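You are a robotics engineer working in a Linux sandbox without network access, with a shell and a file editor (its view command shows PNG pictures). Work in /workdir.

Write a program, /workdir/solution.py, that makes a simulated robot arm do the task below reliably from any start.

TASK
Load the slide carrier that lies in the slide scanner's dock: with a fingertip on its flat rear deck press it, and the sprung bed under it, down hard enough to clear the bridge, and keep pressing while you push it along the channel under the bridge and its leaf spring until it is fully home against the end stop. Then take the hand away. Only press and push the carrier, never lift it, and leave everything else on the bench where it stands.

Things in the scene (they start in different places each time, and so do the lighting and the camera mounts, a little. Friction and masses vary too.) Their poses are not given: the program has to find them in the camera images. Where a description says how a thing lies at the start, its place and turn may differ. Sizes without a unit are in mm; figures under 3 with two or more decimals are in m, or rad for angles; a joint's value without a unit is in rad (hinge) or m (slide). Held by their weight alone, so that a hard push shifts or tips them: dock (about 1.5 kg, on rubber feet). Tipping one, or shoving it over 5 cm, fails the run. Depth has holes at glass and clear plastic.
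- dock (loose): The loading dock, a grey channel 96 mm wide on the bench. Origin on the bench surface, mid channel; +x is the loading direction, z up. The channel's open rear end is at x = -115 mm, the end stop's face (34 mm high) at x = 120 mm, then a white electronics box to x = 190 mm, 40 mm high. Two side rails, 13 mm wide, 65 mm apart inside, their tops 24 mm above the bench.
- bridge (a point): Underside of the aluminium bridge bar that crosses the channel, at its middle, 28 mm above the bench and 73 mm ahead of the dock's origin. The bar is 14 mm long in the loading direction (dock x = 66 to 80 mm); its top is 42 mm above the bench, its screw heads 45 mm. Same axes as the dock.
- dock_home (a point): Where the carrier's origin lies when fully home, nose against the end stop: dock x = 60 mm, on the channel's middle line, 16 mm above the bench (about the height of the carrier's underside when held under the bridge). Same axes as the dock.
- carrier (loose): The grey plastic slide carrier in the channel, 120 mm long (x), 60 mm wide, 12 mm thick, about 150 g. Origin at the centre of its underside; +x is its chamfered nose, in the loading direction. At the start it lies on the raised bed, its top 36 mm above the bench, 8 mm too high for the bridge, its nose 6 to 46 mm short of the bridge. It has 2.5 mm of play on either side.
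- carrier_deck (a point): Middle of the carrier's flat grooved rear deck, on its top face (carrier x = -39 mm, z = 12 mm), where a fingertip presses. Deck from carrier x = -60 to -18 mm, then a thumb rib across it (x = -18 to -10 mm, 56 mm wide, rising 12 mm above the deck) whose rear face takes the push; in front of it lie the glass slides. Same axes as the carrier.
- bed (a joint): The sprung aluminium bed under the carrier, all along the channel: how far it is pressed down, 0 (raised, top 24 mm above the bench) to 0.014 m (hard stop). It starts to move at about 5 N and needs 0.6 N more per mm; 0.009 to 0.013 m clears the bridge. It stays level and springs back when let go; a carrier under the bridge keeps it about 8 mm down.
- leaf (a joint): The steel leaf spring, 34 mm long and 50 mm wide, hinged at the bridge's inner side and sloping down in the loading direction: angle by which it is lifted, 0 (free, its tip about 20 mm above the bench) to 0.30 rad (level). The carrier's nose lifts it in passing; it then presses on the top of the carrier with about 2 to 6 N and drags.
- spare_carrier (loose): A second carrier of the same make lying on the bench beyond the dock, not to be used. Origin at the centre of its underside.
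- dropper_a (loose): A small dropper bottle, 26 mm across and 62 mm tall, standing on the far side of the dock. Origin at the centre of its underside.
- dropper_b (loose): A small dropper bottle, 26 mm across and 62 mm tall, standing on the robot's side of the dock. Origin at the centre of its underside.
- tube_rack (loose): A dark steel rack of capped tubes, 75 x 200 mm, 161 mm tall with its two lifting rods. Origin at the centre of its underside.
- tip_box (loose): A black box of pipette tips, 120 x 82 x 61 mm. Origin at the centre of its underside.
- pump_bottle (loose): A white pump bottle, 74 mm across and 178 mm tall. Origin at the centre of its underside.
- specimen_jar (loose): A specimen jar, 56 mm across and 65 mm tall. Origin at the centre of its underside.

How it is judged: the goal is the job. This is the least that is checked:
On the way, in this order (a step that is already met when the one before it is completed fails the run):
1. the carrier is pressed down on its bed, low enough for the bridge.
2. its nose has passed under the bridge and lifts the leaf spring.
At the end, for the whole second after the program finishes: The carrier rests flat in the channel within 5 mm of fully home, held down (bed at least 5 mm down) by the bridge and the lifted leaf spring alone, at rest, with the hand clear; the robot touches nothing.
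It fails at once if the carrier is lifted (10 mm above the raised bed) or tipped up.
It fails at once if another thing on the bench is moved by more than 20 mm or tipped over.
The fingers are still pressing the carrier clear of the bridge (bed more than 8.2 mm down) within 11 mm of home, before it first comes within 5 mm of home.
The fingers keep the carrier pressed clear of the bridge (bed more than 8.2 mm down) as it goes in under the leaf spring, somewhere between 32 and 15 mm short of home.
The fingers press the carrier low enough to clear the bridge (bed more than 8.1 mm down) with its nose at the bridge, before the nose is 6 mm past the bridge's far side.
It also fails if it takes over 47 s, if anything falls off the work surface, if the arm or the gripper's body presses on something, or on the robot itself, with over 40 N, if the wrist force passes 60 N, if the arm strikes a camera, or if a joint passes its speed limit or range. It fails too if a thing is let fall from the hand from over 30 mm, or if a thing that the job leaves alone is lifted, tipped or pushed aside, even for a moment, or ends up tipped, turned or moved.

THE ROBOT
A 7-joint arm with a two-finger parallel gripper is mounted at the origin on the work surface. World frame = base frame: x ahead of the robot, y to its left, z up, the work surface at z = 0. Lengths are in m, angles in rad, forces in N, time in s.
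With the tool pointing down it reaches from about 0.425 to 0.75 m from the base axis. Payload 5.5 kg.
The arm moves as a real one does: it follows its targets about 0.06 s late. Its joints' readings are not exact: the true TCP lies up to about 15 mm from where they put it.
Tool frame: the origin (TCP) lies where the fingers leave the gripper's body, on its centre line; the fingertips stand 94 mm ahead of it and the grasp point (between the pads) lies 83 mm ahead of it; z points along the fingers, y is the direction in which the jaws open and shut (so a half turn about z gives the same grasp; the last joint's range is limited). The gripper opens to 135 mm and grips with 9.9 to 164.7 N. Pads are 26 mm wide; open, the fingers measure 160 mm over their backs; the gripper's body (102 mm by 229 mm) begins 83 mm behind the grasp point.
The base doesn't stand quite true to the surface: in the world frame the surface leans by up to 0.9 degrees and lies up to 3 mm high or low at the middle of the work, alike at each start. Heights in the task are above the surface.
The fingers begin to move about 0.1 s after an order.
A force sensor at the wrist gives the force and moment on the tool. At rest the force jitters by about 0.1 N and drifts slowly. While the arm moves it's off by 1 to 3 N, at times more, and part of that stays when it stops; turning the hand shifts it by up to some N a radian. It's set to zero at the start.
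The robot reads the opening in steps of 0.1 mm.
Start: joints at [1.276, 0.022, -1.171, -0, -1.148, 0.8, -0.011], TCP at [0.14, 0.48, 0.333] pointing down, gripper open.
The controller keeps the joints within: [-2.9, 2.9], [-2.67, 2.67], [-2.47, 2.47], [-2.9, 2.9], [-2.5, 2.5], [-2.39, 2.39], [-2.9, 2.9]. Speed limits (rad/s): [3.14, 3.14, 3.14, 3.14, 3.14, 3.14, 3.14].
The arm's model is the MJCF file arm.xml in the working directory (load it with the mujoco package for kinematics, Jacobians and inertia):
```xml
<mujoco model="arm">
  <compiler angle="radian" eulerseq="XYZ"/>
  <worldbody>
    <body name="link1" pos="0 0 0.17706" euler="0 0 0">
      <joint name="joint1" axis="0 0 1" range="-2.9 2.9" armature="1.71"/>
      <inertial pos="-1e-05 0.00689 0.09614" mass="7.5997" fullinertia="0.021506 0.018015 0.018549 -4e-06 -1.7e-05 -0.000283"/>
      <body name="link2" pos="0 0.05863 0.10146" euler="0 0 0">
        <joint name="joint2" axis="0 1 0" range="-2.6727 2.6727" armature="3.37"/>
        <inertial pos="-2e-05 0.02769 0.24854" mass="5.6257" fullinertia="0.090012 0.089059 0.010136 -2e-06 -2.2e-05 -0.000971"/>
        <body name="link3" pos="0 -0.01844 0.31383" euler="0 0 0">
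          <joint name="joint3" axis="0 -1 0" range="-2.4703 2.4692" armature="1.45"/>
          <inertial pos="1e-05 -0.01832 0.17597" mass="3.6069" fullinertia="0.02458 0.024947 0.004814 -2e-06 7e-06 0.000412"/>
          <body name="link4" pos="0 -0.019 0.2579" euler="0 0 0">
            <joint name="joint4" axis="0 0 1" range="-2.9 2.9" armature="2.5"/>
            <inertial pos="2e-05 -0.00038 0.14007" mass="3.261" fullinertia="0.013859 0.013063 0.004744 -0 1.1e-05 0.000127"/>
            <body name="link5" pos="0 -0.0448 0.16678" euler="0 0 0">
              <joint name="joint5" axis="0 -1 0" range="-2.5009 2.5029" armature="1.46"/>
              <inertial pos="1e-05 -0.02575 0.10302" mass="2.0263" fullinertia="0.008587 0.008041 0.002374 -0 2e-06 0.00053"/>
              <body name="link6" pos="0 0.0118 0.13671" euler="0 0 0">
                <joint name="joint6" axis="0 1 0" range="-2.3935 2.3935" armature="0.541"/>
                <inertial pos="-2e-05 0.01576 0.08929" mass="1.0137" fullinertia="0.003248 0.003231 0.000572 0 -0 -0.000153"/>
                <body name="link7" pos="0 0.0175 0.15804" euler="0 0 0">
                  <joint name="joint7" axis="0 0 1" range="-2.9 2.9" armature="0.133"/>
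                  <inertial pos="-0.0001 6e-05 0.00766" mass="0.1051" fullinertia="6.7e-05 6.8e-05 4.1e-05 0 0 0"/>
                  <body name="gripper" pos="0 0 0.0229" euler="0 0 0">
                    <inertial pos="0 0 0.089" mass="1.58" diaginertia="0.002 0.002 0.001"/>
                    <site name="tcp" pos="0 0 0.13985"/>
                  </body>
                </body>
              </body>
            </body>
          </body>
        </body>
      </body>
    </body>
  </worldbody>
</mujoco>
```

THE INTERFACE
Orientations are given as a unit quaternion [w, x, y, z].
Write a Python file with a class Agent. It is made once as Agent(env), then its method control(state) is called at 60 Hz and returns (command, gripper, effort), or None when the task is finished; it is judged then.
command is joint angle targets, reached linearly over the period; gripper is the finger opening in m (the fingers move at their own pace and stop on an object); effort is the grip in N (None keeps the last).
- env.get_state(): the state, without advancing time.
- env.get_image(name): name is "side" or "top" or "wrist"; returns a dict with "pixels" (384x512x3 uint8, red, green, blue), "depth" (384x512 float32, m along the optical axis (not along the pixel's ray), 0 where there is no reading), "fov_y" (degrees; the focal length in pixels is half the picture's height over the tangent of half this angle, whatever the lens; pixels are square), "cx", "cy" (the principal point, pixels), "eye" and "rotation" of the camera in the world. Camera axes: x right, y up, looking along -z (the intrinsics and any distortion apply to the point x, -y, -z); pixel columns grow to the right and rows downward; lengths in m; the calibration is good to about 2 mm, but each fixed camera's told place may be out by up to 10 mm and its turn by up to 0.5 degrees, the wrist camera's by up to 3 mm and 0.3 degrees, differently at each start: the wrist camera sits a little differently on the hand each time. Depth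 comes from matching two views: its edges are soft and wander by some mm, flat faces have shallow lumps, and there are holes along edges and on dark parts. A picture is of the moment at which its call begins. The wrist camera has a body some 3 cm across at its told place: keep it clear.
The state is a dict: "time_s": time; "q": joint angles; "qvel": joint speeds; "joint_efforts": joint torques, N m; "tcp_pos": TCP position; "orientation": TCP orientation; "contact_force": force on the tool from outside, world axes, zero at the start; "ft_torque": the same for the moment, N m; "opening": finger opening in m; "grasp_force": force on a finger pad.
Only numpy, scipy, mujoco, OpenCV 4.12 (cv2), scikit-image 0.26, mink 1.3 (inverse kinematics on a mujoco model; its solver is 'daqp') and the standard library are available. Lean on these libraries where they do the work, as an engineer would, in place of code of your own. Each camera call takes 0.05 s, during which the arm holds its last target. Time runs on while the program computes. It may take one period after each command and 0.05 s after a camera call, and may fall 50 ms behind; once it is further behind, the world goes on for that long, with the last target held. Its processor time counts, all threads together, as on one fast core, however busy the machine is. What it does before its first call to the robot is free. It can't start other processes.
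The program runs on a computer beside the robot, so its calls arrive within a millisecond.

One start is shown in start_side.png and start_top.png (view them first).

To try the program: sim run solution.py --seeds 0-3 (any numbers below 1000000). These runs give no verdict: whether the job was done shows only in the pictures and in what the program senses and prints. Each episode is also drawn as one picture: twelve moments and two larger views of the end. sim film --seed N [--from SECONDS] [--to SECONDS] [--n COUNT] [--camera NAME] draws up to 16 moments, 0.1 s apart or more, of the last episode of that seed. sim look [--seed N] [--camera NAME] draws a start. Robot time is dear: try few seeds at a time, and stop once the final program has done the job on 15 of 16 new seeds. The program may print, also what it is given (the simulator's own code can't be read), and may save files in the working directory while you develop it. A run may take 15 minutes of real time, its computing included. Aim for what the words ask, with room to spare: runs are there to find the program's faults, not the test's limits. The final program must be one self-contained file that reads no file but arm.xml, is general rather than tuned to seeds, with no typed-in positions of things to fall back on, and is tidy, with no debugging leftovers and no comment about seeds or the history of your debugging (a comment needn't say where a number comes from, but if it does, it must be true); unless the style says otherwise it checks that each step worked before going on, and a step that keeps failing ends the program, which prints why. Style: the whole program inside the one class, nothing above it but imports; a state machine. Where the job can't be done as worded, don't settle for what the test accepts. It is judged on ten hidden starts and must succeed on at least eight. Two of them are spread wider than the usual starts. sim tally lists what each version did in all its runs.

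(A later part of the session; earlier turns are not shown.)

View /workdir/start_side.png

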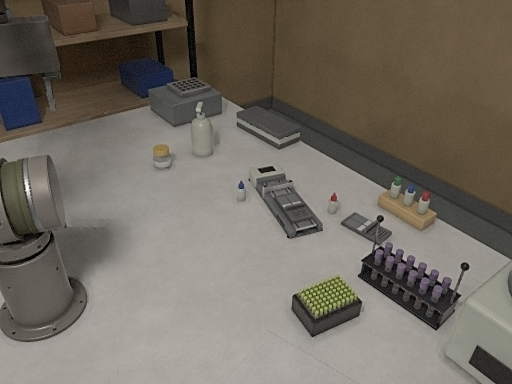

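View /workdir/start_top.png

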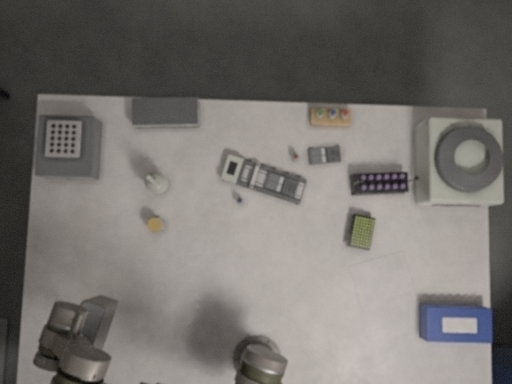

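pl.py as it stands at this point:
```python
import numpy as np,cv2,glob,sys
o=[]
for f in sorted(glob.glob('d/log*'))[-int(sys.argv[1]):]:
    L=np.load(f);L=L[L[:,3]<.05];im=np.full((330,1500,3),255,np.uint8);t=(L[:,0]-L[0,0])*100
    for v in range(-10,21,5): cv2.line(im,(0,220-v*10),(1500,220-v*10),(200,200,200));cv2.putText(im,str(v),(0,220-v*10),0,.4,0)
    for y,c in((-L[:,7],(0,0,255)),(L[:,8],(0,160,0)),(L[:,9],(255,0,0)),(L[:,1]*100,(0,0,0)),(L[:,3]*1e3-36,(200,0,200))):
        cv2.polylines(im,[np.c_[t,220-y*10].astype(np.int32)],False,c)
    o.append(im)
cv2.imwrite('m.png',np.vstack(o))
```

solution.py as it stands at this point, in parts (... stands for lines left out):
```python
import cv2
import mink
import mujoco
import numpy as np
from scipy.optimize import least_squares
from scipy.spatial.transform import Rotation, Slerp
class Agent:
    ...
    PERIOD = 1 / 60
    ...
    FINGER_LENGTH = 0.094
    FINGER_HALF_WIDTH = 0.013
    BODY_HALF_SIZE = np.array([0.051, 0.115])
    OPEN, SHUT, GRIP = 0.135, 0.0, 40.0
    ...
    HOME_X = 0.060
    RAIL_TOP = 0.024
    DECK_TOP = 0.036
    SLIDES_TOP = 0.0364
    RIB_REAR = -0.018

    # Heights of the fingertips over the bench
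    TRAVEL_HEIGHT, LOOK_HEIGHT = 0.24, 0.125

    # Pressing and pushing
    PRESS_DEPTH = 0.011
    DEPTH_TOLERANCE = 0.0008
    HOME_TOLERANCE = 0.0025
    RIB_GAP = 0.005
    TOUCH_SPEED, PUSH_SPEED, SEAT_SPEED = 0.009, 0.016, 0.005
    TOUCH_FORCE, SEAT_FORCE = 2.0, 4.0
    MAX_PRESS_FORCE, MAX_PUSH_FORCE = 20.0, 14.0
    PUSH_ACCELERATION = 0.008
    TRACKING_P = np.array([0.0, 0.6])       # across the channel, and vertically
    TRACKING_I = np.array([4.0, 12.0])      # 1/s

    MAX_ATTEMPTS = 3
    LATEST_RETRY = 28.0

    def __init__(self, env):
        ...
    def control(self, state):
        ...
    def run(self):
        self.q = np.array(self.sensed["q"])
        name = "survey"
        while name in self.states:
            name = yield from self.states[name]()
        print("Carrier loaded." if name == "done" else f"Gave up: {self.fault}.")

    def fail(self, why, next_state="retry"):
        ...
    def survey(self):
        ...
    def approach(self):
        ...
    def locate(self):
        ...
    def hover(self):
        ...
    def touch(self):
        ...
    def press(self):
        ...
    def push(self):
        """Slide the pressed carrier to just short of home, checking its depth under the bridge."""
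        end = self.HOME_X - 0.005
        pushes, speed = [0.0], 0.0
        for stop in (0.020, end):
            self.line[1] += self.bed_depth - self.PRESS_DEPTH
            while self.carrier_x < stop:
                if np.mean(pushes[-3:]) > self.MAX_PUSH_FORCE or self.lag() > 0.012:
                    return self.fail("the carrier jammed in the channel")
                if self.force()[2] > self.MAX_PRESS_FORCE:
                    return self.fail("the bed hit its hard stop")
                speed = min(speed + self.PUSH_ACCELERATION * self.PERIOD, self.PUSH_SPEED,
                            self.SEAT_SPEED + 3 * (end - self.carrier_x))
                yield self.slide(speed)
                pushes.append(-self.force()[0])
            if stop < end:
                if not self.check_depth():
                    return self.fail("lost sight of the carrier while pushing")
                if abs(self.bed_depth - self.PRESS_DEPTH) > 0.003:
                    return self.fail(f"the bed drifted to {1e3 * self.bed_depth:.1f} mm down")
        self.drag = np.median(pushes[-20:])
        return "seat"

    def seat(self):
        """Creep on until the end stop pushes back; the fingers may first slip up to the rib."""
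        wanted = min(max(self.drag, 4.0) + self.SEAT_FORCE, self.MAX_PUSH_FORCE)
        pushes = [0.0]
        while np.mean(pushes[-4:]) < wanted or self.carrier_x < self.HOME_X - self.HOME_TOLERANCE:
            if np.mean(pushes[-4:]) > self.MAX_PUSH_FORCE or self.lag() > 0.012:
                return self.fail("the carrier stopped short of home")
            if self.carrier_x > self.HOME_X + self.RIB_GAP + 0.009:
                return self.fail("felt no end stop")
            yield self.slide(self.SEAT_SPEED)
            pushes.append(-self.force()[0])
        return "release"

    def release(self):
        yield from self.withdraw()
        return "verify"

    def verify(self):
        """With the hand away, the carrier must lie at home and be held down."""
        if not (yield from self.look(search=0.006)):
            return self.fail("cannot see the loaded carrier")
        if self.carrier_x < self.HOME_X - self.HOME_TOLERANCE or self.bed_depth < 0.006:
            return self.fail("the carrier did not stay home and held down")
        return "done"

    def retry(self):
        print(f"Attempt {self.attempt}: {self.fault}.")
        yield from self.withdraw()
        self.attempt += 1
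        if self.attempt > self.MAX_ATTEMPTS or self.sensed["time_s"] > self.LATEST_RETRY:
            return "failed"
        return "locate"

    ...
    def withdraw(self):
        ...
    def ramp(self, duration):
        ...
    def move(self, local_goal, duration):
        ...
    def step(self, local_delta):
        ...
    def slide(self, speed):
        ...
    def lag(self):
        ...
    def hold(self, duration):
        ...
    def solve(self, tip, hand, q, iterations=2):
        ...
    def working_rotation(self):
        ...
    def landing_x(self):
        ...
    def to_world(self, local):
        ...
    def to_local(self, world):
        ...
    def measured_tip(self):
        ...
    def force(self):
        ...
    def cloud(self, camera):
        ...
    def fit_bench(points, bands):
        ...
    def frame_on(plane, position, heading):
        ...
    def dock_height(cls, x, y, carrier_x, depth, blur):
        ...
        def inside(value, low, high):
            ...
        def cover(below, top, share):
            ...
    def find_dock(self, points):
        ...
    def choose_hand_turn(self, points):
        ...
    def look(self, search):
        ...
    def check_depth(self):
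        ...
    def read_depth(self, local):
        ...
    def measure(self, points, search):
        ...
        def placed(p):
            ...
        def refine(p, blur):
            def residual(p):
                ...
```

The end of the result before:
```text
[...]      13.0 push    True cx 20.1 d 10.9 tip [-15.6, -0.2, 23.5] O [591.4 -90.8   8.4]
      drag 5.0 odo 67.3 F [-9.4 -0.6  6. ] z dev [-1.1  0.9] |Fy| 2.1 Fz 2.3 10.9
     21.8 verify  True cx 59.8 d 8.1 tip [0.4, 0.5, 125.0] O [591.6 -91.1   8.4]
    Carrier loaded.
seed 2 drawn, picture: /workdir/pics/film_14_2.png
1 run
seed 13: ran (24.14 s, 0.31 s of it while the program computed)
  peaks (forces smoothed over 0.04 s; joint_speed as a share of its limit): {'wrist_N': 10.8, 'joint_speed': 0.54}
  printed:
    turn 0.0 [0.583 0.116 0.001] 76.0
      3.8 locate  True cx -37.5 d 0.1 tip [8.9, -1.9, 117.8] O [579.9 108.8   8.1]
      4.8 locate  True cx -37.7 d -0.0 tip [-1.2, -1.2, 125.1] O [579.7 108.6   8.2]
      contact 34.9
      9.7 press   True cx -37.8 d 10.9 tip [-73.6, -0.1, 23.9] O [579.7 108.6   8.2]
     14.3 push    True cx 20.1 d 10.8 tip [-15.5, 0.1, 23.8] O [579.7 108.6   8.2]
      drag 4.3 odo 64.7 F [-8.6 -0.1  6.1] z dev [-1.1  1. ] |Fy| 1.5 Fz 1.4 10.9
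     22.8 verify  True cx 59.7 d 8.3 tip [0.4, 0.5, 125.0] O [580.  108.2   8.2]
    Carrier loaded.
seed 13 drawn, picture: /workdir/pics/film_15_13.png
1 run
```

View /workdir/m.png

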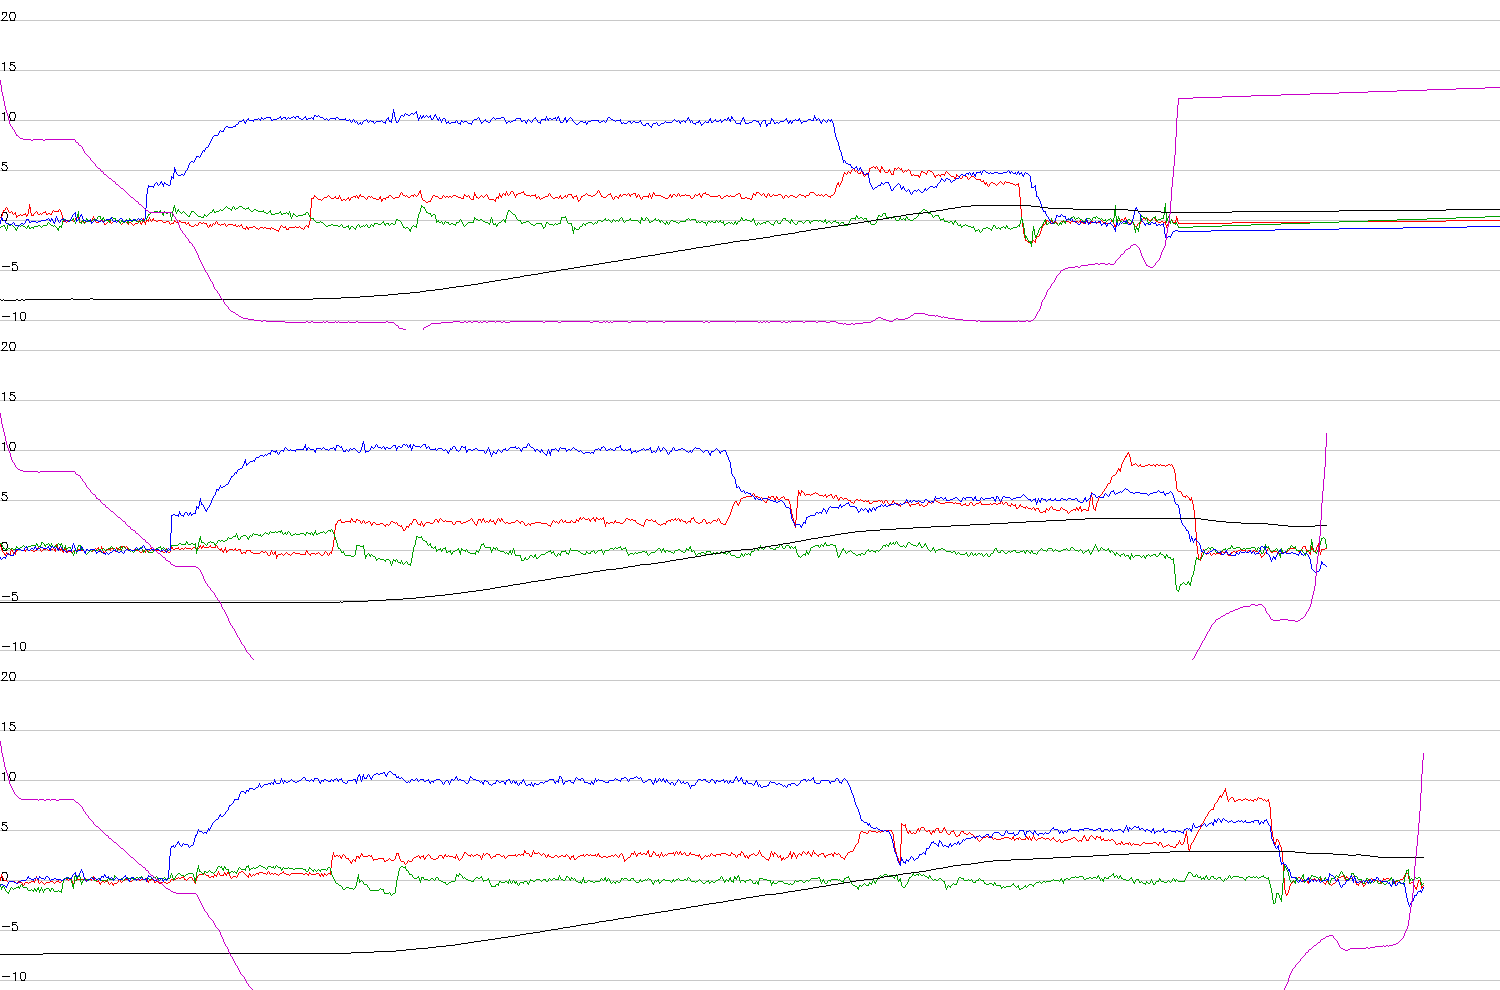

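```bash
cd /workdir; python - <<'E'
s=open('solution.py').read()
def rep(a,b):
    global s
    assert a in s,a;s=s.replace(a,b)
rep("DEPTH_TOLERANCE = 0.0008","DEPTH_TOLERANCE = 0.0013")
rep('''        print("Carrier loaded." if name == "done" else f"Gave up: {self.fault}.")
''','''        if name == "done":
            print(f"Carrier loaded: {1e3 * abs(self.HOME_X - self.carrier_x):.1f} mm from home, "
                  f"bed {1e3 * self.bed_depth:.1f} mm down.")
        else:
            print(f"Gave up: {self.fault}.")
''')
rep("    MAX_PRESS_FORCE, MAX_PUSH_FORCE = 20.0, 14.0\n","    MAX_PRESS_FORCE, MAX_PUSH_FORCE = 20.0, 14.0\n    MAX_LAG = 0.012\n")
rep("self.lag() > 0.012","self.lag() > self.MAX_LAG")
rep('''    def release(self):
''','''    def release(self):
        """Take the hand away from the seated carrier."""
''')
rep('''    def retry(self):
''','''    def retry(self):
        """Say what went wrong, take the hand away, and start over if there is time."""
''')
open('solution.py','w').write(s)
E
cat > ik.py <<'E'
import numpy as np,solution,itertools
a=solution.Agent(None);w=[]
for x,y,yaw in itertools.product((.42,.58,.74),(-.25,0,.25),(15,45,90,135,165)):
    a.q=np.array([1.276,0.022,-1.171,0,-1.148,0.8,-0.011]);c,s=np.cos(np.radians(yaw)),np.sin(np.radians(yaw))
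    a.origin=np.array([x,y,0.]);a.axes=np.array([[c,-s,0],[s,c,0],[0,0,1]]);a.fault=''
    def tip(q): a.arm.update(q);return a.arm.get_transform_frame_to_world('tcp','site').apply(np.array([0,0,.094]))
    Q=list(a.approach())
    if a.fault: print(x,y,yaw,a.fault);continue
    zmin=min(tip(q)[2] for q in Q[:-60]);e=0
    for g in([-.08,0,.025],[.03,0,.025]): Q+=list(a.move(g,1.3));e=max(e,np.linalg.norm(tip(a.q)-a.tip))
    Q=np.array(Q);w.append([zmin,abs(np.diff(Q,axis=0)).max()*60,abs(Q[:,6]).max(),abs(Q[:,3]).max(),e])
print(np.min(w,0),np.max(w,0))
E
python ik.py; cat solution.py
```

```text
0.42 0 15 the dock is out of reach
0.42 0.25 15 the dock is out of reach
0.42 0.25 45 the dock is out of reach
0.58 0 15 the dock is out of reach
0.58 0.25 15 the dock is out of reach
0.74 0 15 the dock is out of reach
0.74 0.25 15 the dock is out of reach
[2.38948523e-01 6.80067923e-01 7.41291410e-02 2.97902572e-10
 1.32740819e-12] [2.38949094e-01 5.10381075e+00 2.77134387e+00 3.74487010e-06
 5.97058397e-04]
import cv2
import mink
import mujoco
import numpy as np
from scipy.optimize import least_squares
from scipy.spatial.transform import Rotation, Slerp


class Agent:
    """Loads the slide carrier into the scanner's dock with the shut fingertips.

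    A state machine: each state is a generator that yields one joint target per
    control period and returns the name of the next state.

        survey > approach > locate > hover > touch > press > push > seat > release > verify

    A step that goes wrong leads to "retry", which takes the hand away and starts
    again from a fresh look, or to "failed" once the attempts or the time run out.

    The top camera only tells roughly where the dock is. Everything near the dock is
    measured with the wrist camera, which shares the arm's kinematic error.
    Lengths are in m, forces in N; "local" means in the dock's frame.
    """

    PERIOD = 1 / 60

    # Hand
    FINGER_LENGTH = 0.094
    FINGER_HALF_WIDTH = 0.013
    BODY_HALF_SIZE = np.array([0.051, 0.115])
    OPEN, SHUT, GRIP = 0.135, 0.0, 40.0

    # Dock and carrier
    HOME_X = 0.060
    RAIL_TOP = 0.024
    DECK_TOP = 0.036
    SLIDES_TOP = 0.0364
    RIB_REAR = -0.018

    # Heights of the fingertips over the bench
    TRAVEL_HEIGHT, LOOK_HEIGHT = 0.24, 0.125

    # Pressing and pushing
    PRESS_DEPTH = 0.011
    DEPTH_TOLERANCE = 0.0013
    HOME_TOLERANCE = 0.0025
    RIB_GAP = 0.005
    TOUCH_SPEED, PUSH_SPEED, SEAT_SPEED = 0.009, 0.016, 0.005
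    TOUCH_FORCE, SEAT_FORCE = 2.0, 4.0
    MAX_PRESS_FORCE, MAX_PUSH_FORCE = 20.0, 14.0
    MAX_LAG = 0.012
    PUSH_ACCELERATION = 0.008
    TRACKING_P = np.array([0.0, 0.6])       # across the channel, and vertically
    TRACKING_I = np.array([4.0, 12.0])      # 1/s

    MAX_ATTEMPTS = 3
    LATEST_RETRY = 28.0

    def __init__(self, env):
        self.env = env
        self.model = mujoco.MjModel.from_xml_path("arm.xml")
        self.arm = mink.Configuration(self.model)
        self.tcp_task = mink.FrameTask("tcp", "site", position_cost=1.0, orientation_cost=1.0)
        self.limits = [mink.ConfigurationLimit(self.model, min_distance_from_limits=0.05)]
        self.states = {
            "survey": self.survey, "approach": self.approach, "locate": self.locate, "hover": self.hover,
            "touch": self.touch, "press": self.press, "push": self.push, "seat": self.seat,
            "release": self.release, "verify": self.verify, "retry": self.retry,
        }
        self.machine = self.run()
        self.sensed = None
        self.q = None                       # commanded joints
        self.tip = None                     # commanded fingertip position, world
        self.hand = None                    # commanded hand rotation, world
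        self.opening = self.OPEN
        self.hand_turn = 0.0                # yaw of the hand against the channel
        self.origin = self.axes = None      # the dock's frame
        self.carrier_x = None
        self.bed_depth = 0.0
        self.force_zero = np.zeros(3)
        self.line = None                    # local (y, z) that the fingertips keep to in contact
        self.off_line = np.zeros(2)
        self.lead = None                    # from the fingertips to the carrier's origin, along x
        self.drag = 0.0
        self.attempt = 1
        self.fault = ""

    def control(self, state):
        self.sensed = state
        q = next(self.machine, None)
        return None if q is None else (q, self.opening, self.GRIP)

    def run(self):
        self.q = np.array(self.sensed["q"])
        name = "survey"
        while name in self.states:
            name = yield from self.states[name]()
        if name == "done":
            print(f"Carrier loaded: {1e3 * abs(self.HOME_X - self.carrier_x):.1f} mm from home, "
                  f"bed {1e3 * self.bed_depth:.1f} mm down.")
        else:
            print(f"Gave up: {self.fault}.")

    def fail(self, why, next_state="retry"):
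        self.fault = why
        return next_state

    # ------------------------------------------------------------------ states

    def survey(self):
        """Find the dock from above and choose a hand yaw that clears tall things."""
        for _ in range(self.MAX_ATTEMPTS):
            yield self.q
            points = self.cloud("top")
            points = points[(points[:, 0] > 0.2) & (points[:, 0] < 0.95) & (abs(points[:, 1]) < 0.55)]
            if self.find_dock(points):
                break
        else:
            return self.fail("the top camera does not show the dock", "failed")
        if not self.choose_hand_turn(points):
            return self.fail("something tall stands in the hand's way", "failed")
        return "approach"

    def approach(self):
        """Swing over the dock, high above everything on the bench, then come down to look."""
        tip, hand = self.to_world([0, 0, self.TRAVEL_HEIGHT]), self.working_rotation()
        guess = self.q.copy()
        guess[0] = np.arctan2(tip[1], tip[0])
        roll = guess[0] + np.pi - np.arctan2(*hand.as_matrix()[1::-1, 0])
        guess[6] = np.clip((roll + np.pi) % (2 * np.pi) - np.pi, -2.7, 2.7)
        goal = self.solve(tip, hand, guess, iterations=40)
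        reached = self.arm.get_transform_frame_to_world("tcp", "site").apply(np.array([0, 0, self.FINGER_LENGTH]))
        if np.linalg.norm(reached - tip) > 0.005:
            return self.fail("the dock is out of reach", "failed")
        start = self.q
        for s in self.ramp(max(2.2, abs(goal - start).max() / 0.9)):
            self.q = start + s * (goal - start)
            yield self.q
        self.tip, self.hand = tip, hand
        yield from self.move([0, 0, self.LOOK_HEIGHT], 1.0)
        return "locate"

    def locate(self):
        """Measure the dock and carrier between the open fingers, then again squared up to them."""
        if (yield from self.look(search=0.05)):
            yield from self.move([0, 0, self.LOOK_HEIGHT], 0.6)
            if (yield from self.look(search=0.003)):
                return "hover"
        return self.fail("the wrist camera does not show the dock and carrier")

    def hover(self):
        """Shut the fingers and bring them just over the deck."""
        self.opening = self.SHUT
        yield from self.move([self.landing_x(), 0, self.LOOK_HEIGHT], 0.8)
        for _ in self.ramp(2.0):
            if self.sensed["opening"] < 0.003:
                break
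            yield self.q
        else:
            return self.fail("the fingers did not shut")
        yield from self.move([self.landing_x(), 0, self.DECK_TOP - self.bed_depth + 0.008], 1.3)
        return "touch"

    def touch(self):
        """Feel for the deck."""
        yield from self.hold(0.25)
        self.force_zero = yield from self.hold(0.15)
        deck = self.DECK_TOP - self.bed_depth
        while self.force()[2] < self.TOUCH_FORCE:
            if self.to_local(self.tip)[2] < deck - 0.008:
                return self.fail("felt no deck under the fingertips")
            yield self.step([0, 0, -self.TOUCH_SPEED * self.PERIOD])
        x, y, z = self.measured_tip()
        if z > deck + 0.007:
            return self.fail("touched something above the deck")
        self.line, self.off_line, self.lead = np.array([y, z]), np.zeros(2), self.carrier_x - x
        return "press"

    def press(self):
        """Press the bed down until the camera shows it at the wanted depth."""
        for duration in (1.0, 0.4, 0.4):
            start, drop = self.line[1], self.PRESS_DEPTH - self.bed_depth
            for s in np.append(self.ramp(duration), np.ones(15)):
                if self.force()[2] > self.MAX_PRESS_FORCE:
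                    return self.fail("the bed does not give")
                self.line[1] = start - s * drop
                yield self.slide(0.0)
            if not self.check_depth():
                return self.fail("lost sight of the carrier while pressing")
            if abs(self.bed_depth - self.PRESS_DEPTH) < self.DEPTH_TOLERANCE:
                return "push"
        return self.fail(f"the bed stays {1e3 * self.bed_depth:.1f} mm down")

    def push(self):
        """Slide the pressed carrier to just short of home, checking its depth under the bridge."""
        end = self.HOME_X - 0.005
        pushes, speed = [0.0], 0.0
        for stop in (0.020, end):
            self.line[1] += self.bed_depth - self.PRESS_DEPTH
            while self.carrier_x < stop:
                if np.mean(pushes[-3:]) > self.MAX_PUSH_FORCE or self.lag() > self.MAX_LAG:
                    return self.fail("the carrier jammed in the channel")
                if self.force()[2] > self.MAX_PRESS_FORCE:
                    return self.fail("the bed hit its hard stop")
                speed = min(speed + self.PUSH_ACCELERATION * self.PERIOD, self.PUSH_SPEED,
                            self.SEAT_SPEED + 3 * (end - self.carrier_x))
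                yield self.slide(speed)
                pushes.append(-self.force()[0])
            if stop < end:
                if not self.check_depth():
                    return self.fail("lost sight of the carrier while pushing")
                if abs(self.bed_depth - self.PRESS_DEPTH) > 0.003:
                    return self.fail(f"the bed drifted to {1e3 * self.bed_depth:.1f} mm down")
        self.drag = np.median(pushes[-20:])
        return "seat"

    def seat(self):
        """Creep on until the end stop pushes back; the fingers may first slip up to the rib."""
        wanted = min(max(self.drag, 4.0) + self.SEAT_FORCE, self.MAX_PUSH_FORCE)
        pushes = [0.0]
        while np.mean(pushes[-4:]) < wanted or self.carrier_x < self.HOME_X - self.HOME_TOLERANCE:
            if np.mean(pushes[-4:]) > self.MAX_PUSH_FORCE or self.lag() > self.MAX_LAG:
                return self.fail("the carrier stopped short of home")
            if self.carrier_x > self.HOME_X + self.RIB_GAP + 0.009:
                return self.fail("felt no end stop")
            yield self.slide(self.SEAT_SPEED)
            pushes.append(-self.force()[0])
        return "release"

    def release(self):
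        """Take the hand away from the seated carrier."""
        yield from self.withdraw()
        return "verify"

    def verify(self):
        """With the hand away, the carrier must lie at home and be held down."""
        if not (yield from self.look(search=0.006)):
            return self.fail("cannot see the loaded carrier")
        if self.carrier_x < self.HOME_X - self.HOME_TOLERANCE or self.bed_depth < 0.006:
            return self.fail("the carrier did not stay home and held down")
        return "done"

    def retry(self):
        """Say what went wrong, take the hand away, and start over if there is time."""
        print(f"Attempt {self.attempt}: {self.fault}.")
        yield from self.withdraw()
        self.attempt += 1
        if self.attempt > self.MAX_ATTEMPTS or self.sensed["time_s"] > self.LATEST_RETRY:
            return "failed"
        return "locate"

    # ------------------------------------------------------------------ motion

    def withdraw(self):
        """Let the bed rise, leave the rib, and go back to where the camera looks."""
        if self.line is not None:
            # While rising, only ease the push: drawing back on the deck would drag the carrier along.
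            held = 0.008 if self.carrier_x > 0.010 else 0.0
            start, rise = self.line[1], self.PRESS_DEPTH - held + 0.003
            for s in self.ramp(1.3):
                self.line[1] = start + s * rise
                yield self.slide(np.clip(0.004 * (self.force()[0] + 1.5), -0.008, 0.0))
            for _ in self.ramp(0.3):
                yield self.slide(-0.010)
            self.line = None
        if self.opening != self.OPEN:
            yield from self.move([self.to_local(self.tip)[0], 0, self.LOOK_HEIGHT], 1.0)
            self.opening = self.OPEN
            yield from self.move([0, 0, self.LOOK_HEIGHT], 1.0)

    def ramp(self, duration):
        """Minimum-jerk progress from 0 to 1, one value per period."""
        s = np.linspace(0, 1, int(duration / self.PERIOD) + 1)[1:]
        return s ** 3 * (10 - 15 * s + 6 * s ** 2)

    def move(self, local_goal, duration):
        """Move the fingertips in a straight line, squaring the hand to the dock."""
        start, goal = self.tip, self.to_world(local_goal)
        turn = Slerp([0, 1], Rotation.concatenate([self.hand, self.working_rotation()]))
        for s in self.ramp(duration):
            self.tip, self.hand = start + s * (goal - start), turn(min(s, 1.0))
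            self.q = self.solve(self.tip, self.hand, self.q)
            yield self.q

    def step(self, local_delta):
        self.tip = self.tip + self.axes @ local_delta
        self.q = self.solve(self.tip, self.hand, self.q)
        return self.q

    def slide(self, speed):
        """One period in contact: advance along the channel and keep to the line.

        Under load, joint friction leaves the arm some mm off its targets, so the
        measured fingertip position is fed back.
        """
        tip = self.measured_tip()
        self.carrier_x = tip[0] + self.lead
        error = self.line - tip[1:]
        correction = self.TRACKING_P * (error - self.off_line) + self.TRACKING_I * error * self.PERIOD
        self.off_line = error
        return self.step(np.append(speed * self.PERIOD, correction))

    def lag(self):
        """How far the fingertips trail their target along the channel."""
        return self.to_local(self.tip)[0] - self.measured_tip()[0]

    def hold(self, duration):
        """Keep still; returns the mean wrist force."""
        forces = []
        for _ in self.ramp(duration):
            yield self.q
            forces.append(self.sensed["contact_force"])
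        return np.mean(forces, axis=0)

    def solve(self, tip, hand, q, iterations=2):
        matrix = hand.as_matrix()
        self.tcp_task.set_target(mink.SE3.from_rotation_and_translation(
            mink.SO3.from_matrix(matrix), tip - self.FINGER_LENGTH * matrix[:, 2]))
        self.arm.update(q)
        for _ in range(iterations):
            velocity = mink.solve_ik(self.arm, [self.tcp_task], 1.0, "daqp", damping=1e-4, limits=self.limits)
            self.arm.integrate_inplace(velocity, 1.0)
        return self.arm.q.copy()

    def working_rotation(self):
        """Fingers square to the bench, the wrist camera on the bridge's side."""
        return Rotation.from_matrix(self.axes) * Rotation.from_euler("ZX", [self.hand_turn, np.pi])

    def landing_x(self):
        """Where the fingertips stand on the deck, a little behind the rib."""
        extent = self.FINGER_HALF_WIDTH * (abs(np.cos(self.hand_turn)) + abs(np.sin(self.hand_turn)))
        return self.carrier_x + self.RIB_REAR - self.RIB_GAP - extent

    def to_world(self, local):
        return self.origin + self.axes @ local

    def to_local(self, world):
        return (world - self.origin) @ self.axes

    def measured_tip(self):
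        hand = Rotation.from_quat(self.sensed["orientation"], scalar_first=True)
        return self.to_local(self.sensed["tcp_pos"] + hand.apply([0, 0, self.FINGER_LENGTH]))

    def force(self):
        """Contact force on the hand, in the dock's axes."""
        return (self.sensed["contact_force"] - self.force_zero) @ self.axes

    # -------------------------------------------------------------- perception

    def cloud(self, camera):
        """World points of one depth picture."""
        image = self.env.get_image(camera)
        depth = image["depth"]
        focal = depth.shape[0] / 2 / np.tan(np.radians(image["fov_y"]) / 2)
        row, column = np.nonzero(depth > 0)
        rays = np.column_stack([(column - image["cx"]) / focal, (image["cy"] - row) / focal, -np.ones(len(row))])
        rotation = Rotation.from_quat(image["rotation"], scalar_first=True).as_matrix()
        return (rays * depth[row, column, None]) @ rotation.T + image["eye"]

    @staticmethod
    def fit_bench(points, bands):
        """The plane z = a x + b y + c, fitted to ever narrower bands of points."""
        design = np.column_stack([points[:, :2], np.ones(len(points))])
        plane = np.array([0, 0, np.percentile(points[:, 2], 35)])
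        for band in bands:
            near = abs(points[:, 2] - design @ plane) < band
            plane = np.linalg.lstsq(design[near], points[near, 2], rcond=None)[0]
        return plane

    @staticmethod
    def frame_on(plane, position, heading):
        """Origin and axes of a frame lying on the plane."""
        up = np.array([-plane[0], -plane[1], 1.0])
        up /= np.linalg.norm(up)
        ahead = heading - up * (up @ heading)
        ahead /= np.linalg.norm(ahead)
        origin = np.array([position[0], position[1], plane @ [position[0], position[1], 1.0]])
        return origin, np.column_stack([ahead, np.cross(up, ahead), up])

    @classmethod
    def dock_height(cls, x, y, carrier_x, depth, blur):
        """Height of the dock and its carrier over local (x, y), with soft edges."""
        def inside(value, low, high):
            return np.clip(0.5 + np.minimum(value - low, high - value) / blur, 0, 1)

        def cover(below, top, share):
            return below + share * (top - below)

        across = inside(y, -0.047, 0.047)
        channel = inside(y, -0.031, 0.031)
        height = (cls.RAIL_TOP * across - depth * channel) * inside(x, -0.115, 0.125)
        height = cover(height, cls.DECK_TOP - depth, inside(x - carrier_x, -0.06, 0.06) * channel)
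        height = height + 0.012 * inside(x - carrier_x, cls.RIB_REAR, -0.010) * inside(y, -0.028, 0.028)
        for low, high, top in ((0.066, 0.080, 0.042), (0.120, 0.135, 0.034), (0.130, 0.190, 0.040)):
            height = cover(height, top, inside(x, low, high) * across)
        return height

    def find_dock(self, points):
        """Match the dock's shape against a height map of the bench, at every heading."""
        cell, centre_x = 0.005, 0.0375
        plane = self.fit_bench(points[::4], (0.03, 0.015, 0.008, 0.008))
        heights = np.clip(points[:, 2] - points[:, :2] @ plane[:2] - plane[2], -0.01, 0.07)
        corner = points[:, :2].min(axis=0)
        edges = [np.arange(corner[i], points[:, i].max(), cell) for i in (0, 1)]
        total, count = (
            cv2.GaussianBlur(np.histogram2d(*points[:, :2].T, edges, weights=weights)[0], (0, 0), 0.8)
            for weights in (heights, None))
        height_map = (total / (count + 1e-6)).astype(np.float32)

        u, v = np.mgrid[-38:39, -38:39] * cell
        matches = []
        for yaw in np.radians(np.arange(0, 360, 4)):
            x, y = u * np.cos(yaw) + v * np.sin(yaw), v * np.cos(yaw) - u * np.sin(yaw)
            template = self.dock_height(x + centre_x, y, -0.02, 0.0, 0.015).astype(np.float32)
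            mask = ((abs(x) < 0.175) & (abs(y) < 0.07)).astype(np.float32)
            error = cv2.matchTemplate(height_map, template, cv2.TM_SQDIFF, mask=mask) / mask.sum()
            matches.append((error.min(), yaw, np.unravel_index(error.argmin(), error.shape)))
        error, yaw, index = min(matches)
        heading = np.array([np.cos(yaw), np.sin(yaw), 0.0])
        position = corner + (np.array(index) + len(u) / 2) * cell - centre_x * heading[:2]
        self.origin, self.axes = self.frame_on(plane, position, heading)
        return error < 0.010 ** 2

    def choose_hand_turn(self, points):
        """Take the least turn of the hand that keeps its body clear of tall things."""
        local = self.to_local(points)
        tall = local[local[:, 2] > 0.085, :2]
        path = np.column_stack([np.linspace(-0.08, 0.03, 12), np.zeros(12)])
        clearances = {}
        for turn in np.radians([0, 15, -15, 30, -30]):
            to_hand = np.array([[np.cos(turn), -np.sin(turn)], [np.sin(turn), np.cos(turn)]])
            gaps = (abs((tall[:, None] - path) @ to_hand) - self.BODY_HALF_SIZE).max(axis=2).min(axis=1)
            gaps = np.sort(np.append(gaps, np.ones(4)))
            clearances[turn] = min(gaps[3], 0.03)       # the nearest three points may be noise
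        self.hand_turn = max(clearances, key=clearances.get)
        return clearances[self.hand_turn] > -0.01

    def look(self, search):
        """Measure with the wrist camera, taking a second picture if the first is of no use."""
        for _ in range(2):
            yield from self.hold(0.25)
            if self.measure(self.cloud("wrist"), search):
                return True
        return False

    def check_depth(self):
        """Measure how far down the bed is while the fingers press, and tie the line to that reading."""
        self.line[1] = self.measured_tip()[2]
        return any(self.read_depth(self.to_local(self.cloud("wrist"))) for _ in range(2))

    def read_depth(self, local):
        """Read the bed's depth from the carrier's top, away from the rib, against the rails beside it."""
        x, y, z = local[local[:, 2] < 0.046].T
        along = x - self.carrier_x
        beside = (abs(along) < 0.048) & (abs(along + 0.018) > 0.014) & (x < 0.058)
        top, rails = z[beside & (abs(y) < 0.025)], z[beside & (abs(abs(y) - 0.039) < 0.003)]
        if min(len(top), len(rails)) < 30:
            return False
        self.bed_depth = self.SLIDES_TOP - self.RAIL_TOP - (np.median(top) - np.median(rails))
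        return True

    def measure(self, points, search):
        """Fit the dock's pose, the carrier's place and the bed's depth to wrist camera points.

        search is how far the dock may be from where it is thought to be.
        """
        points = points[self.to_local(points)[:, 2] < 0.055 + search / 2]
        if len(points) < 20000:
            return False
        plane = self.fit_bench(points[::5], (0.02, 0.01, 0.005, 0.003, 0.002))
        origin, axes = self.frame_on(plane, self.origin, self.axes[:, 0])
        local = (points - origin) @ axes
        local = local[(abs(local[:, 1]) < 0.062 + search) & (local[:, 2] < 0.053)]
        sample = local[::max(1, len(local) // 7000)]

        def placed(p):
            u, v = sample[:, 0] - p[0], sample[:, 1] - p[1]
            return u * np.cos(p[2]) + v * np.sin(p[2]), v * np.cos(p[2]) - u * np.sin(p[2])

        def refine(p, blur):
            def residual(p):
                return self.dock_height(*placed(p), p[3], p[4], blur) - sample[:, 2]
            return least_squares(residual, p, loss="soft_l1", f_scale=0.001, x_scale=[1, 1, 10, 1, 1], max_nfev=15)

        # Parameters: the dock's shift along and across, its yaw, carrier x, bed depth.
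        p = refine([0.0, 0.0, 0.0, -0.02, 0.0], 0.03).x
        p[0] = 0.0

        # Along the channel the shapes repeat, so the fit starts from a search.
        x, y = placed(p)
        middle = np.flatnonzero(abs(y) < 0.024)
        if len(middle) < 400:
            return False
        middle = middle[::len(middle) // 400]
        grid = np.stack(np.meshgrid(
            np.arange(-search, search + 0.001, 0.003), np.arange(-0.054, 0.066, 0.003), (0.0, 0.008)),
            axis=-1).reshape(-1, 3)
        shift, carrier_x, depth = grid.T[:, :, None]
        misfit = abs(self.dock_height(x[middle] - shift, 0.0, carrier_x, depth, 0.004) - sample[middle, 2])
        p[[0, 3, 4]] = grid[np.minimum(misfit, 0.008).sum(axis=1).argmin()]
        fit = refine(refine(p, 0.008).x, 0.004)
        if np.median(abs(fit.fun[middle])) > 0.002:
            return False

        self.origin = origin + axes @ [fit.x[0], fit.x[1], 0.0]
        self.axes = axes @ Rotation.from_euler("z", fit.x[2]).as_matrix()
        self.carrier_x = fit.x[3]
        return self.read_depth(self.to_local(points))
```

```bash
cd /workdir; python - <<'E'
s=open('solution.py').read()
def rep(a,b):
    global s
    assert a in s,a;s=s.replace(a,b)
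rep('''        roll = guess[0] + np.pi - np.arctan2(*hand.as_matrix()[1::-1, 0])
        guess[6] = np.clip((roll + np.pi) % (2 * np.pi) - np.pi, -2.7, 2.7)
''','''        guess[6] = self.last_joint(self.hand_turn)
''')
rep('''    def landing_x(self):''','''    def last_joint(self, hand_turn):
        """About where the last joint stands with the hand over the dock."""
        bearing = np.arctan2(self.origin[1], self.origin[0])
        yaw = np.arctan2(self.axes[1, 0], self.axes[0, 0]) + hand_turn
        return (bearing - yaw) % (2 * np.pi) - np.pi

    def landing_x(self):''')
rep('''        """Take the least turn of the hand that keeps its body clear of tall things."""''','''        """Take the least turn of the hand that the last joint allows and that clears tall things."""''')
rep('''            to_hand = np''','''            if abs(self.last_joint(turn)) > self.LAST_JOINT_RANGE:
                continue
            to_hand = np''')
rep("np.radians([0, 15, -15, 30, -30])","np.radians([0, 15, -15, 30, -30, 45, -45])")
rep("    OPEN, SHUT, GRIP","    LAST_JOINT_RANGE = 2.65\n    OPEN, SHUT, GRIP")
open('solution.py','w').write(s)
t=open('ik.py').read()
t=t.replace("    Q=list","    a.choose_hand_turn(np.zeros((1,3)))\n    Q=list").replace("print(np.min","    if w[-1][1]>1.8 or e>1e-4: print(x,y,yaw,w[-1])\nprint(np.min")
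open('ik.py','w').write(t)
E
python ik.py
```

```text
0.74 -0.25 165 [np.float64(0.2389490941840842), np.float64(5.103810753503916), np.float64(0.07412914103965526), np.float64(3.7448700962825137e-06), np.float64(0.0005970583968215313)]
[2.38948522e-01 6.80067923e-01 7.41291410e-02 2.97902572e-10
 1.32740819e-12] [2.38949094e-01 5.10381075e+00 2.63456567e+00 3.74487010e-06
 5.97058397e-04]
```

```bash
cd /workdir; sim run solution.py --seeds 100-107
```

```text
seed 100: ran (22.07 s, 0.28 s of it while the program computed)
  peaks (forces smoothed over 0.04 s; joint_speed as a share of its limit): {'wrist_N': 12.47, 'joint_speed': 0.54}
  printed:
    Carrier loaded: 0.2 mm from home, bed 8.4 mm down.
seed 101: ran (23.48 s, 0.33 s of it while the program computed)
  peaks (forces smoothed over 0.04 s; joint_speed as a share of its limit): {'wrist_N': 11.14, 'joint_speed': 0.38}
  printed:
    Carrier loaded: 0.4 mm from home, bed 8.2 mm down.
seed 102: ran (22.93 s, 0.32 s of it while the program computed)
  peaks (forces smoothed over 0.04 s; joint_speed as a share of its limit): {'wrist_N': 10.46, 'joint_speed': 0.44}
  printed:
    Carrier loaded: 0.7 mm from home, bed 8.1 mm down.
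seed 103: ran (22.67 s, 0.33 s of it while the program computed)
  peaks (forces smoothed over 0.04 s; joint_speed as a share of its limit): {'wrist_N': 11.73, 'joint_speed': 0.4}
  printed:
    Carrier loaded: 0.5 mm from home, bed 8.2 mm down.
seed 104: ran (23.22 s, 0.31 s of it while the program computed)
  peaks (forces smoothed over 0.04 s; joint_speed as a share of its limit): {'wrist_N': 12.0, 'joint_speed': 0.54}
  printed:
    Carrier loaded: 0.6 mm from home, bed 8.3 mm down.
seed 105: ran (37.07 s, 0.38 s of it while the program computed)
  peaks (forces smoothed over 0.04 s; joint_speed as a share of its limit): {'wrist_N': 11.34, 'joint_speed': 0.5}
  printed:
    Attempt 1: felt no end stop.
    Carrier loaded: 0.2 mm from home, bed 8.4 mm down.
seed 106: ran (21.82 s, 0.33 s of it while the program computed)
  peaks (forces smoothed over 0.04 s; joint_speed as a share of its limit): {'wrist_N': 10.28, 'joint_speed': 0.42}
  printed:
    Carrier loaded: 0.8 mm from home, bed 8.2 mm down.
seed 107: ran (22.67 s, 0.31 s of it while the program computed)
  peaks (forces smoothed over 0.04 s; joint_speed as a share of its limit): {'wrist_N': 10.53, 'joint_speed': 0.36}
  printed:
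    Carrier loaded: 0.5 mm from home, bed 8.5 mm down.
seed 100 drawn, picture: /workdir/pics/film_23_100.png
seed 101 drawn, picture: /workdir/pics/film_23_101.png
seed 102 drawn, picture: /workdir/pics/film_23_102.png
seed 103 drawn, picture: /workdir/pics/film_23_103.png
seed 104 drawn, picture: /workdir/pics/film_23_104.png
seed 105 drawn, picture: /workdir/pics/film_23_105.png
seed 106 drawn, picture: /workdir/pics/film_23_106.png
seed 107 drawn, picture: /workdir/pics/film_23_107.png
8 run
```

```bash
cd /workdir; cat solution.py dbgtail.py > dbg.py; sim run dbg.py --seeds 105; python pl.py 1
```

View /workdir/m.png

View /workdir/pics/film_23_105.png

```text
seed 105: ran (37.07 s, 0.38 s of it while the program computed)
  peaks (forces smoothed over 0.04 s; joint_speed as a share of its limit): {'wrist_N': 11.34, 'joint_speed': 0.5}
  printed:
    turn 0.0 [ 0.604  0.185 -0.007] 92.0
      3.7 locate  True cx -24.4 d 0.1 tip [18.5, -6.8, 108.5] O [597.9 165.8   9.4]
      4.7 locate  True cx -24.5 d -0.0 tip [1.1, -0.0, 125.1] O [597.9 165.3   9.6]
      contact 33.8
      9.7 press   True cx -24.5 d 11.0 tip [-60.2, -0.1, 22.8] O [597.9 165.3   9.6]
     13.6 push    True cx 20.0 d 10.9 tip [-15.3, 0.1, 22.8] O [597.9 165.3   9.6]
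    Attempt 1: felt no end stop.
     23.9 locate  True cx 59.9 d 8.3 tip [-10.2, 0.5, 125.1] O [598.3 175.1   9.6]
     24.9 locate  True cx 60.0 d 8.2 tip [0.7, 0.0, 125.1] O [598.3 175.1   9.6]
      contact 25.6
     29.9 press   True cx 59.6 d 11.0 tip [24.0, -0.1, 22.7] O [598.3 175.1   9.6]
     29.9 push    True cx 59.6 d 11.2 tip [24.0, -0.1, 22.7] O [598.3 175.1   9.6]
      drag 0.0 odo 64.9 F [-9.6 -2.1  6.5] z dev [-1.   1.1] |Fy| 3.7 Fz 2.6 11.1
     35.7 verify  True cx 60.2 d 8.4 tip [-0.7, -0.1, 125.0] O [598.  176.1   9.6]
    Carrier loaded: 0.2 mm from home, bed 8.4 mm down.
seed 105 drawn, picture: /workdir/pics/film_24_105.png
1 run
```

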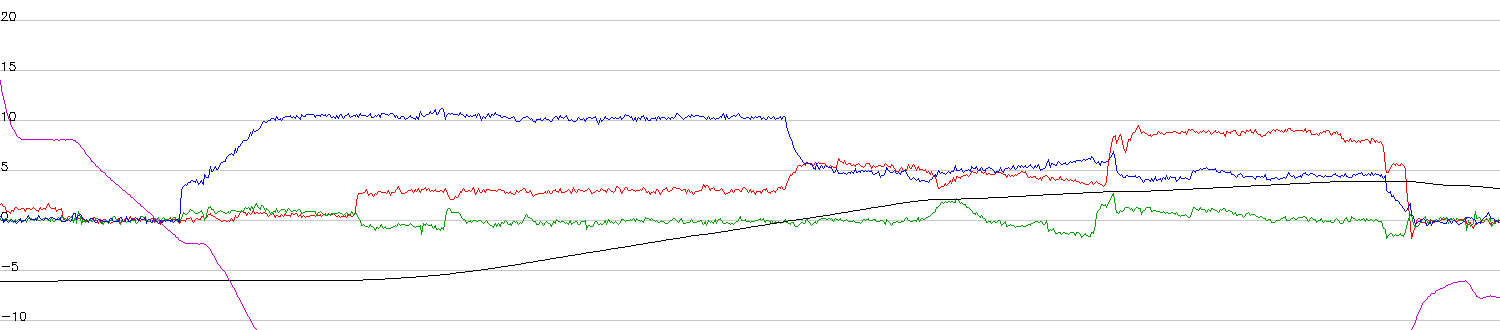

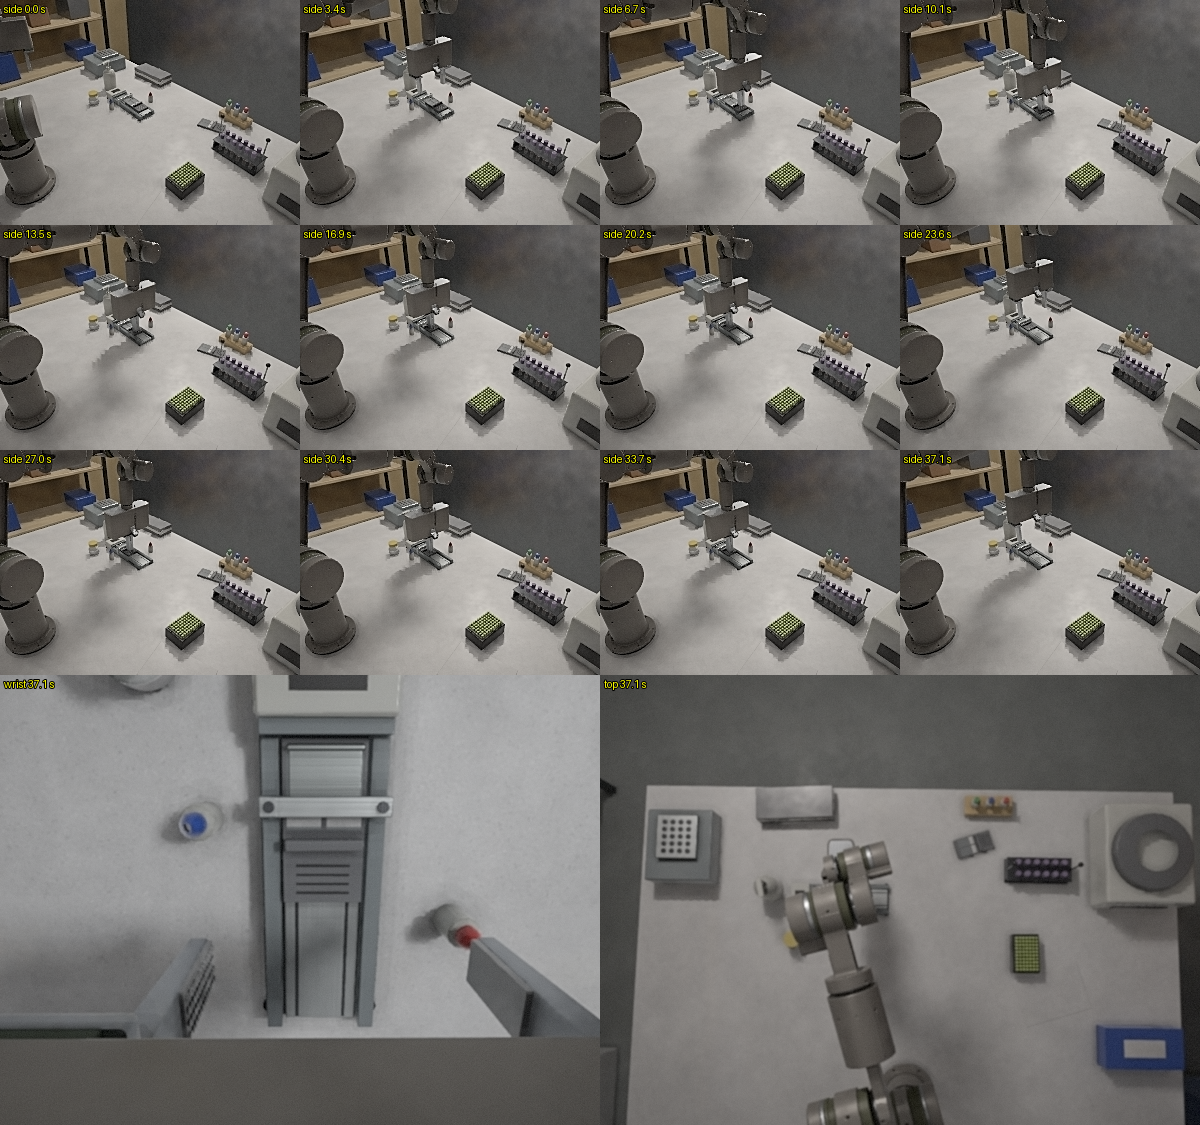

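```bash
cd /workdir; cat > rb.py <<'E'
import pickle,glob,numpy as np
for f in sorted(glob.glob('d/im*')):
  for nm,P,O,A,cx in pickle.load(open(f,'rb')):
    x,y,z=((P-O)@A).T
    z=z-np.median(z[(abs(abs(y)-.039)<.003)&(x>0)&(x<.055)&(z<.04)])+.024
    st=(abs(y)>.018)&(abs(y)<.026)
    b=x[st&(abs(z-.042)<.002)&(x>.058)&(x<.1)];bx=np.median(b)
    r=x[st&(z>.034)&(z<.043)&(x>cx-.035)&(x<min(cx,bx-.015))]
    print(f,nm,round(cx*1e3,1),'bridge',round(bx*1e3,1),len(b),'cx',round((np.median(r)+.014-bx+.073)*1e3,1),len(r))
E
python rb.py
```

```text
d/im006.pkl push 20.0 bridge 72.8 865 cx 21.7 419
d/im006.pkl verify 66.1 bridge 73.6 321 cx 59.9 198
d/im008.pkl push 20.1 bridge 72.7 876 cx 21.6 377
d/im008.pkl verify 67.3 bridge 72.8 318 cx 60.7 207
d/im010.pkl push 20.3 bridge 73.0 855 cx 21.8 385
d/im010.pkl verify 56.9 bridge 73.0 321 cx 60.8 194
d/im012.pkl push 20.2 bridge 72.8 879 cx 22.0 429
d/im012.pkl verify 58.8 bridge 73.0 325 cx 60.1 204
d/im014.pkl push 20.1 bridge 72.9 894 cx 21.5 377
d/im014.pkl verify 57.2 bridge 73.5 351 cx 60.3 215
d/im016.pkl push 20.1 bridge 72.7 890 cx 21.3 373
d/im016.pkl verify 59.2 bridge 72.8 296 cx 59.9 213
d/im018.pkl push 20.2 bridge 72.4 832 cx 21.8 362
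d/im018.pkl push 51.8 bridge 73.2 741 cx 52.1 353
d/im018.pkl verify 55.2 bridge 73.3 306 cx 59.7 197
d/im020.pkl push 20.1 bridge 72.7 890 cx 21.3 373
d/im020.pkl verify 60.2 bridge 72.9 307 cx 60.8 207
d/im022.pkl push 20.1 bridge 72.5 862 cx 21.5 386
d/im022.pkl verify 58.4 bridge 73.5 303 cx 60.1 215
d/im024.pkl push 20.0 bridge 72.9 887 cx 21.1 388
d/im024.pkl push 59.6 bridge 74.2 759 cx 60.4 360
d/im024.pkl verify 60.1 bridge 74.4 340 cx 60.9 202
```

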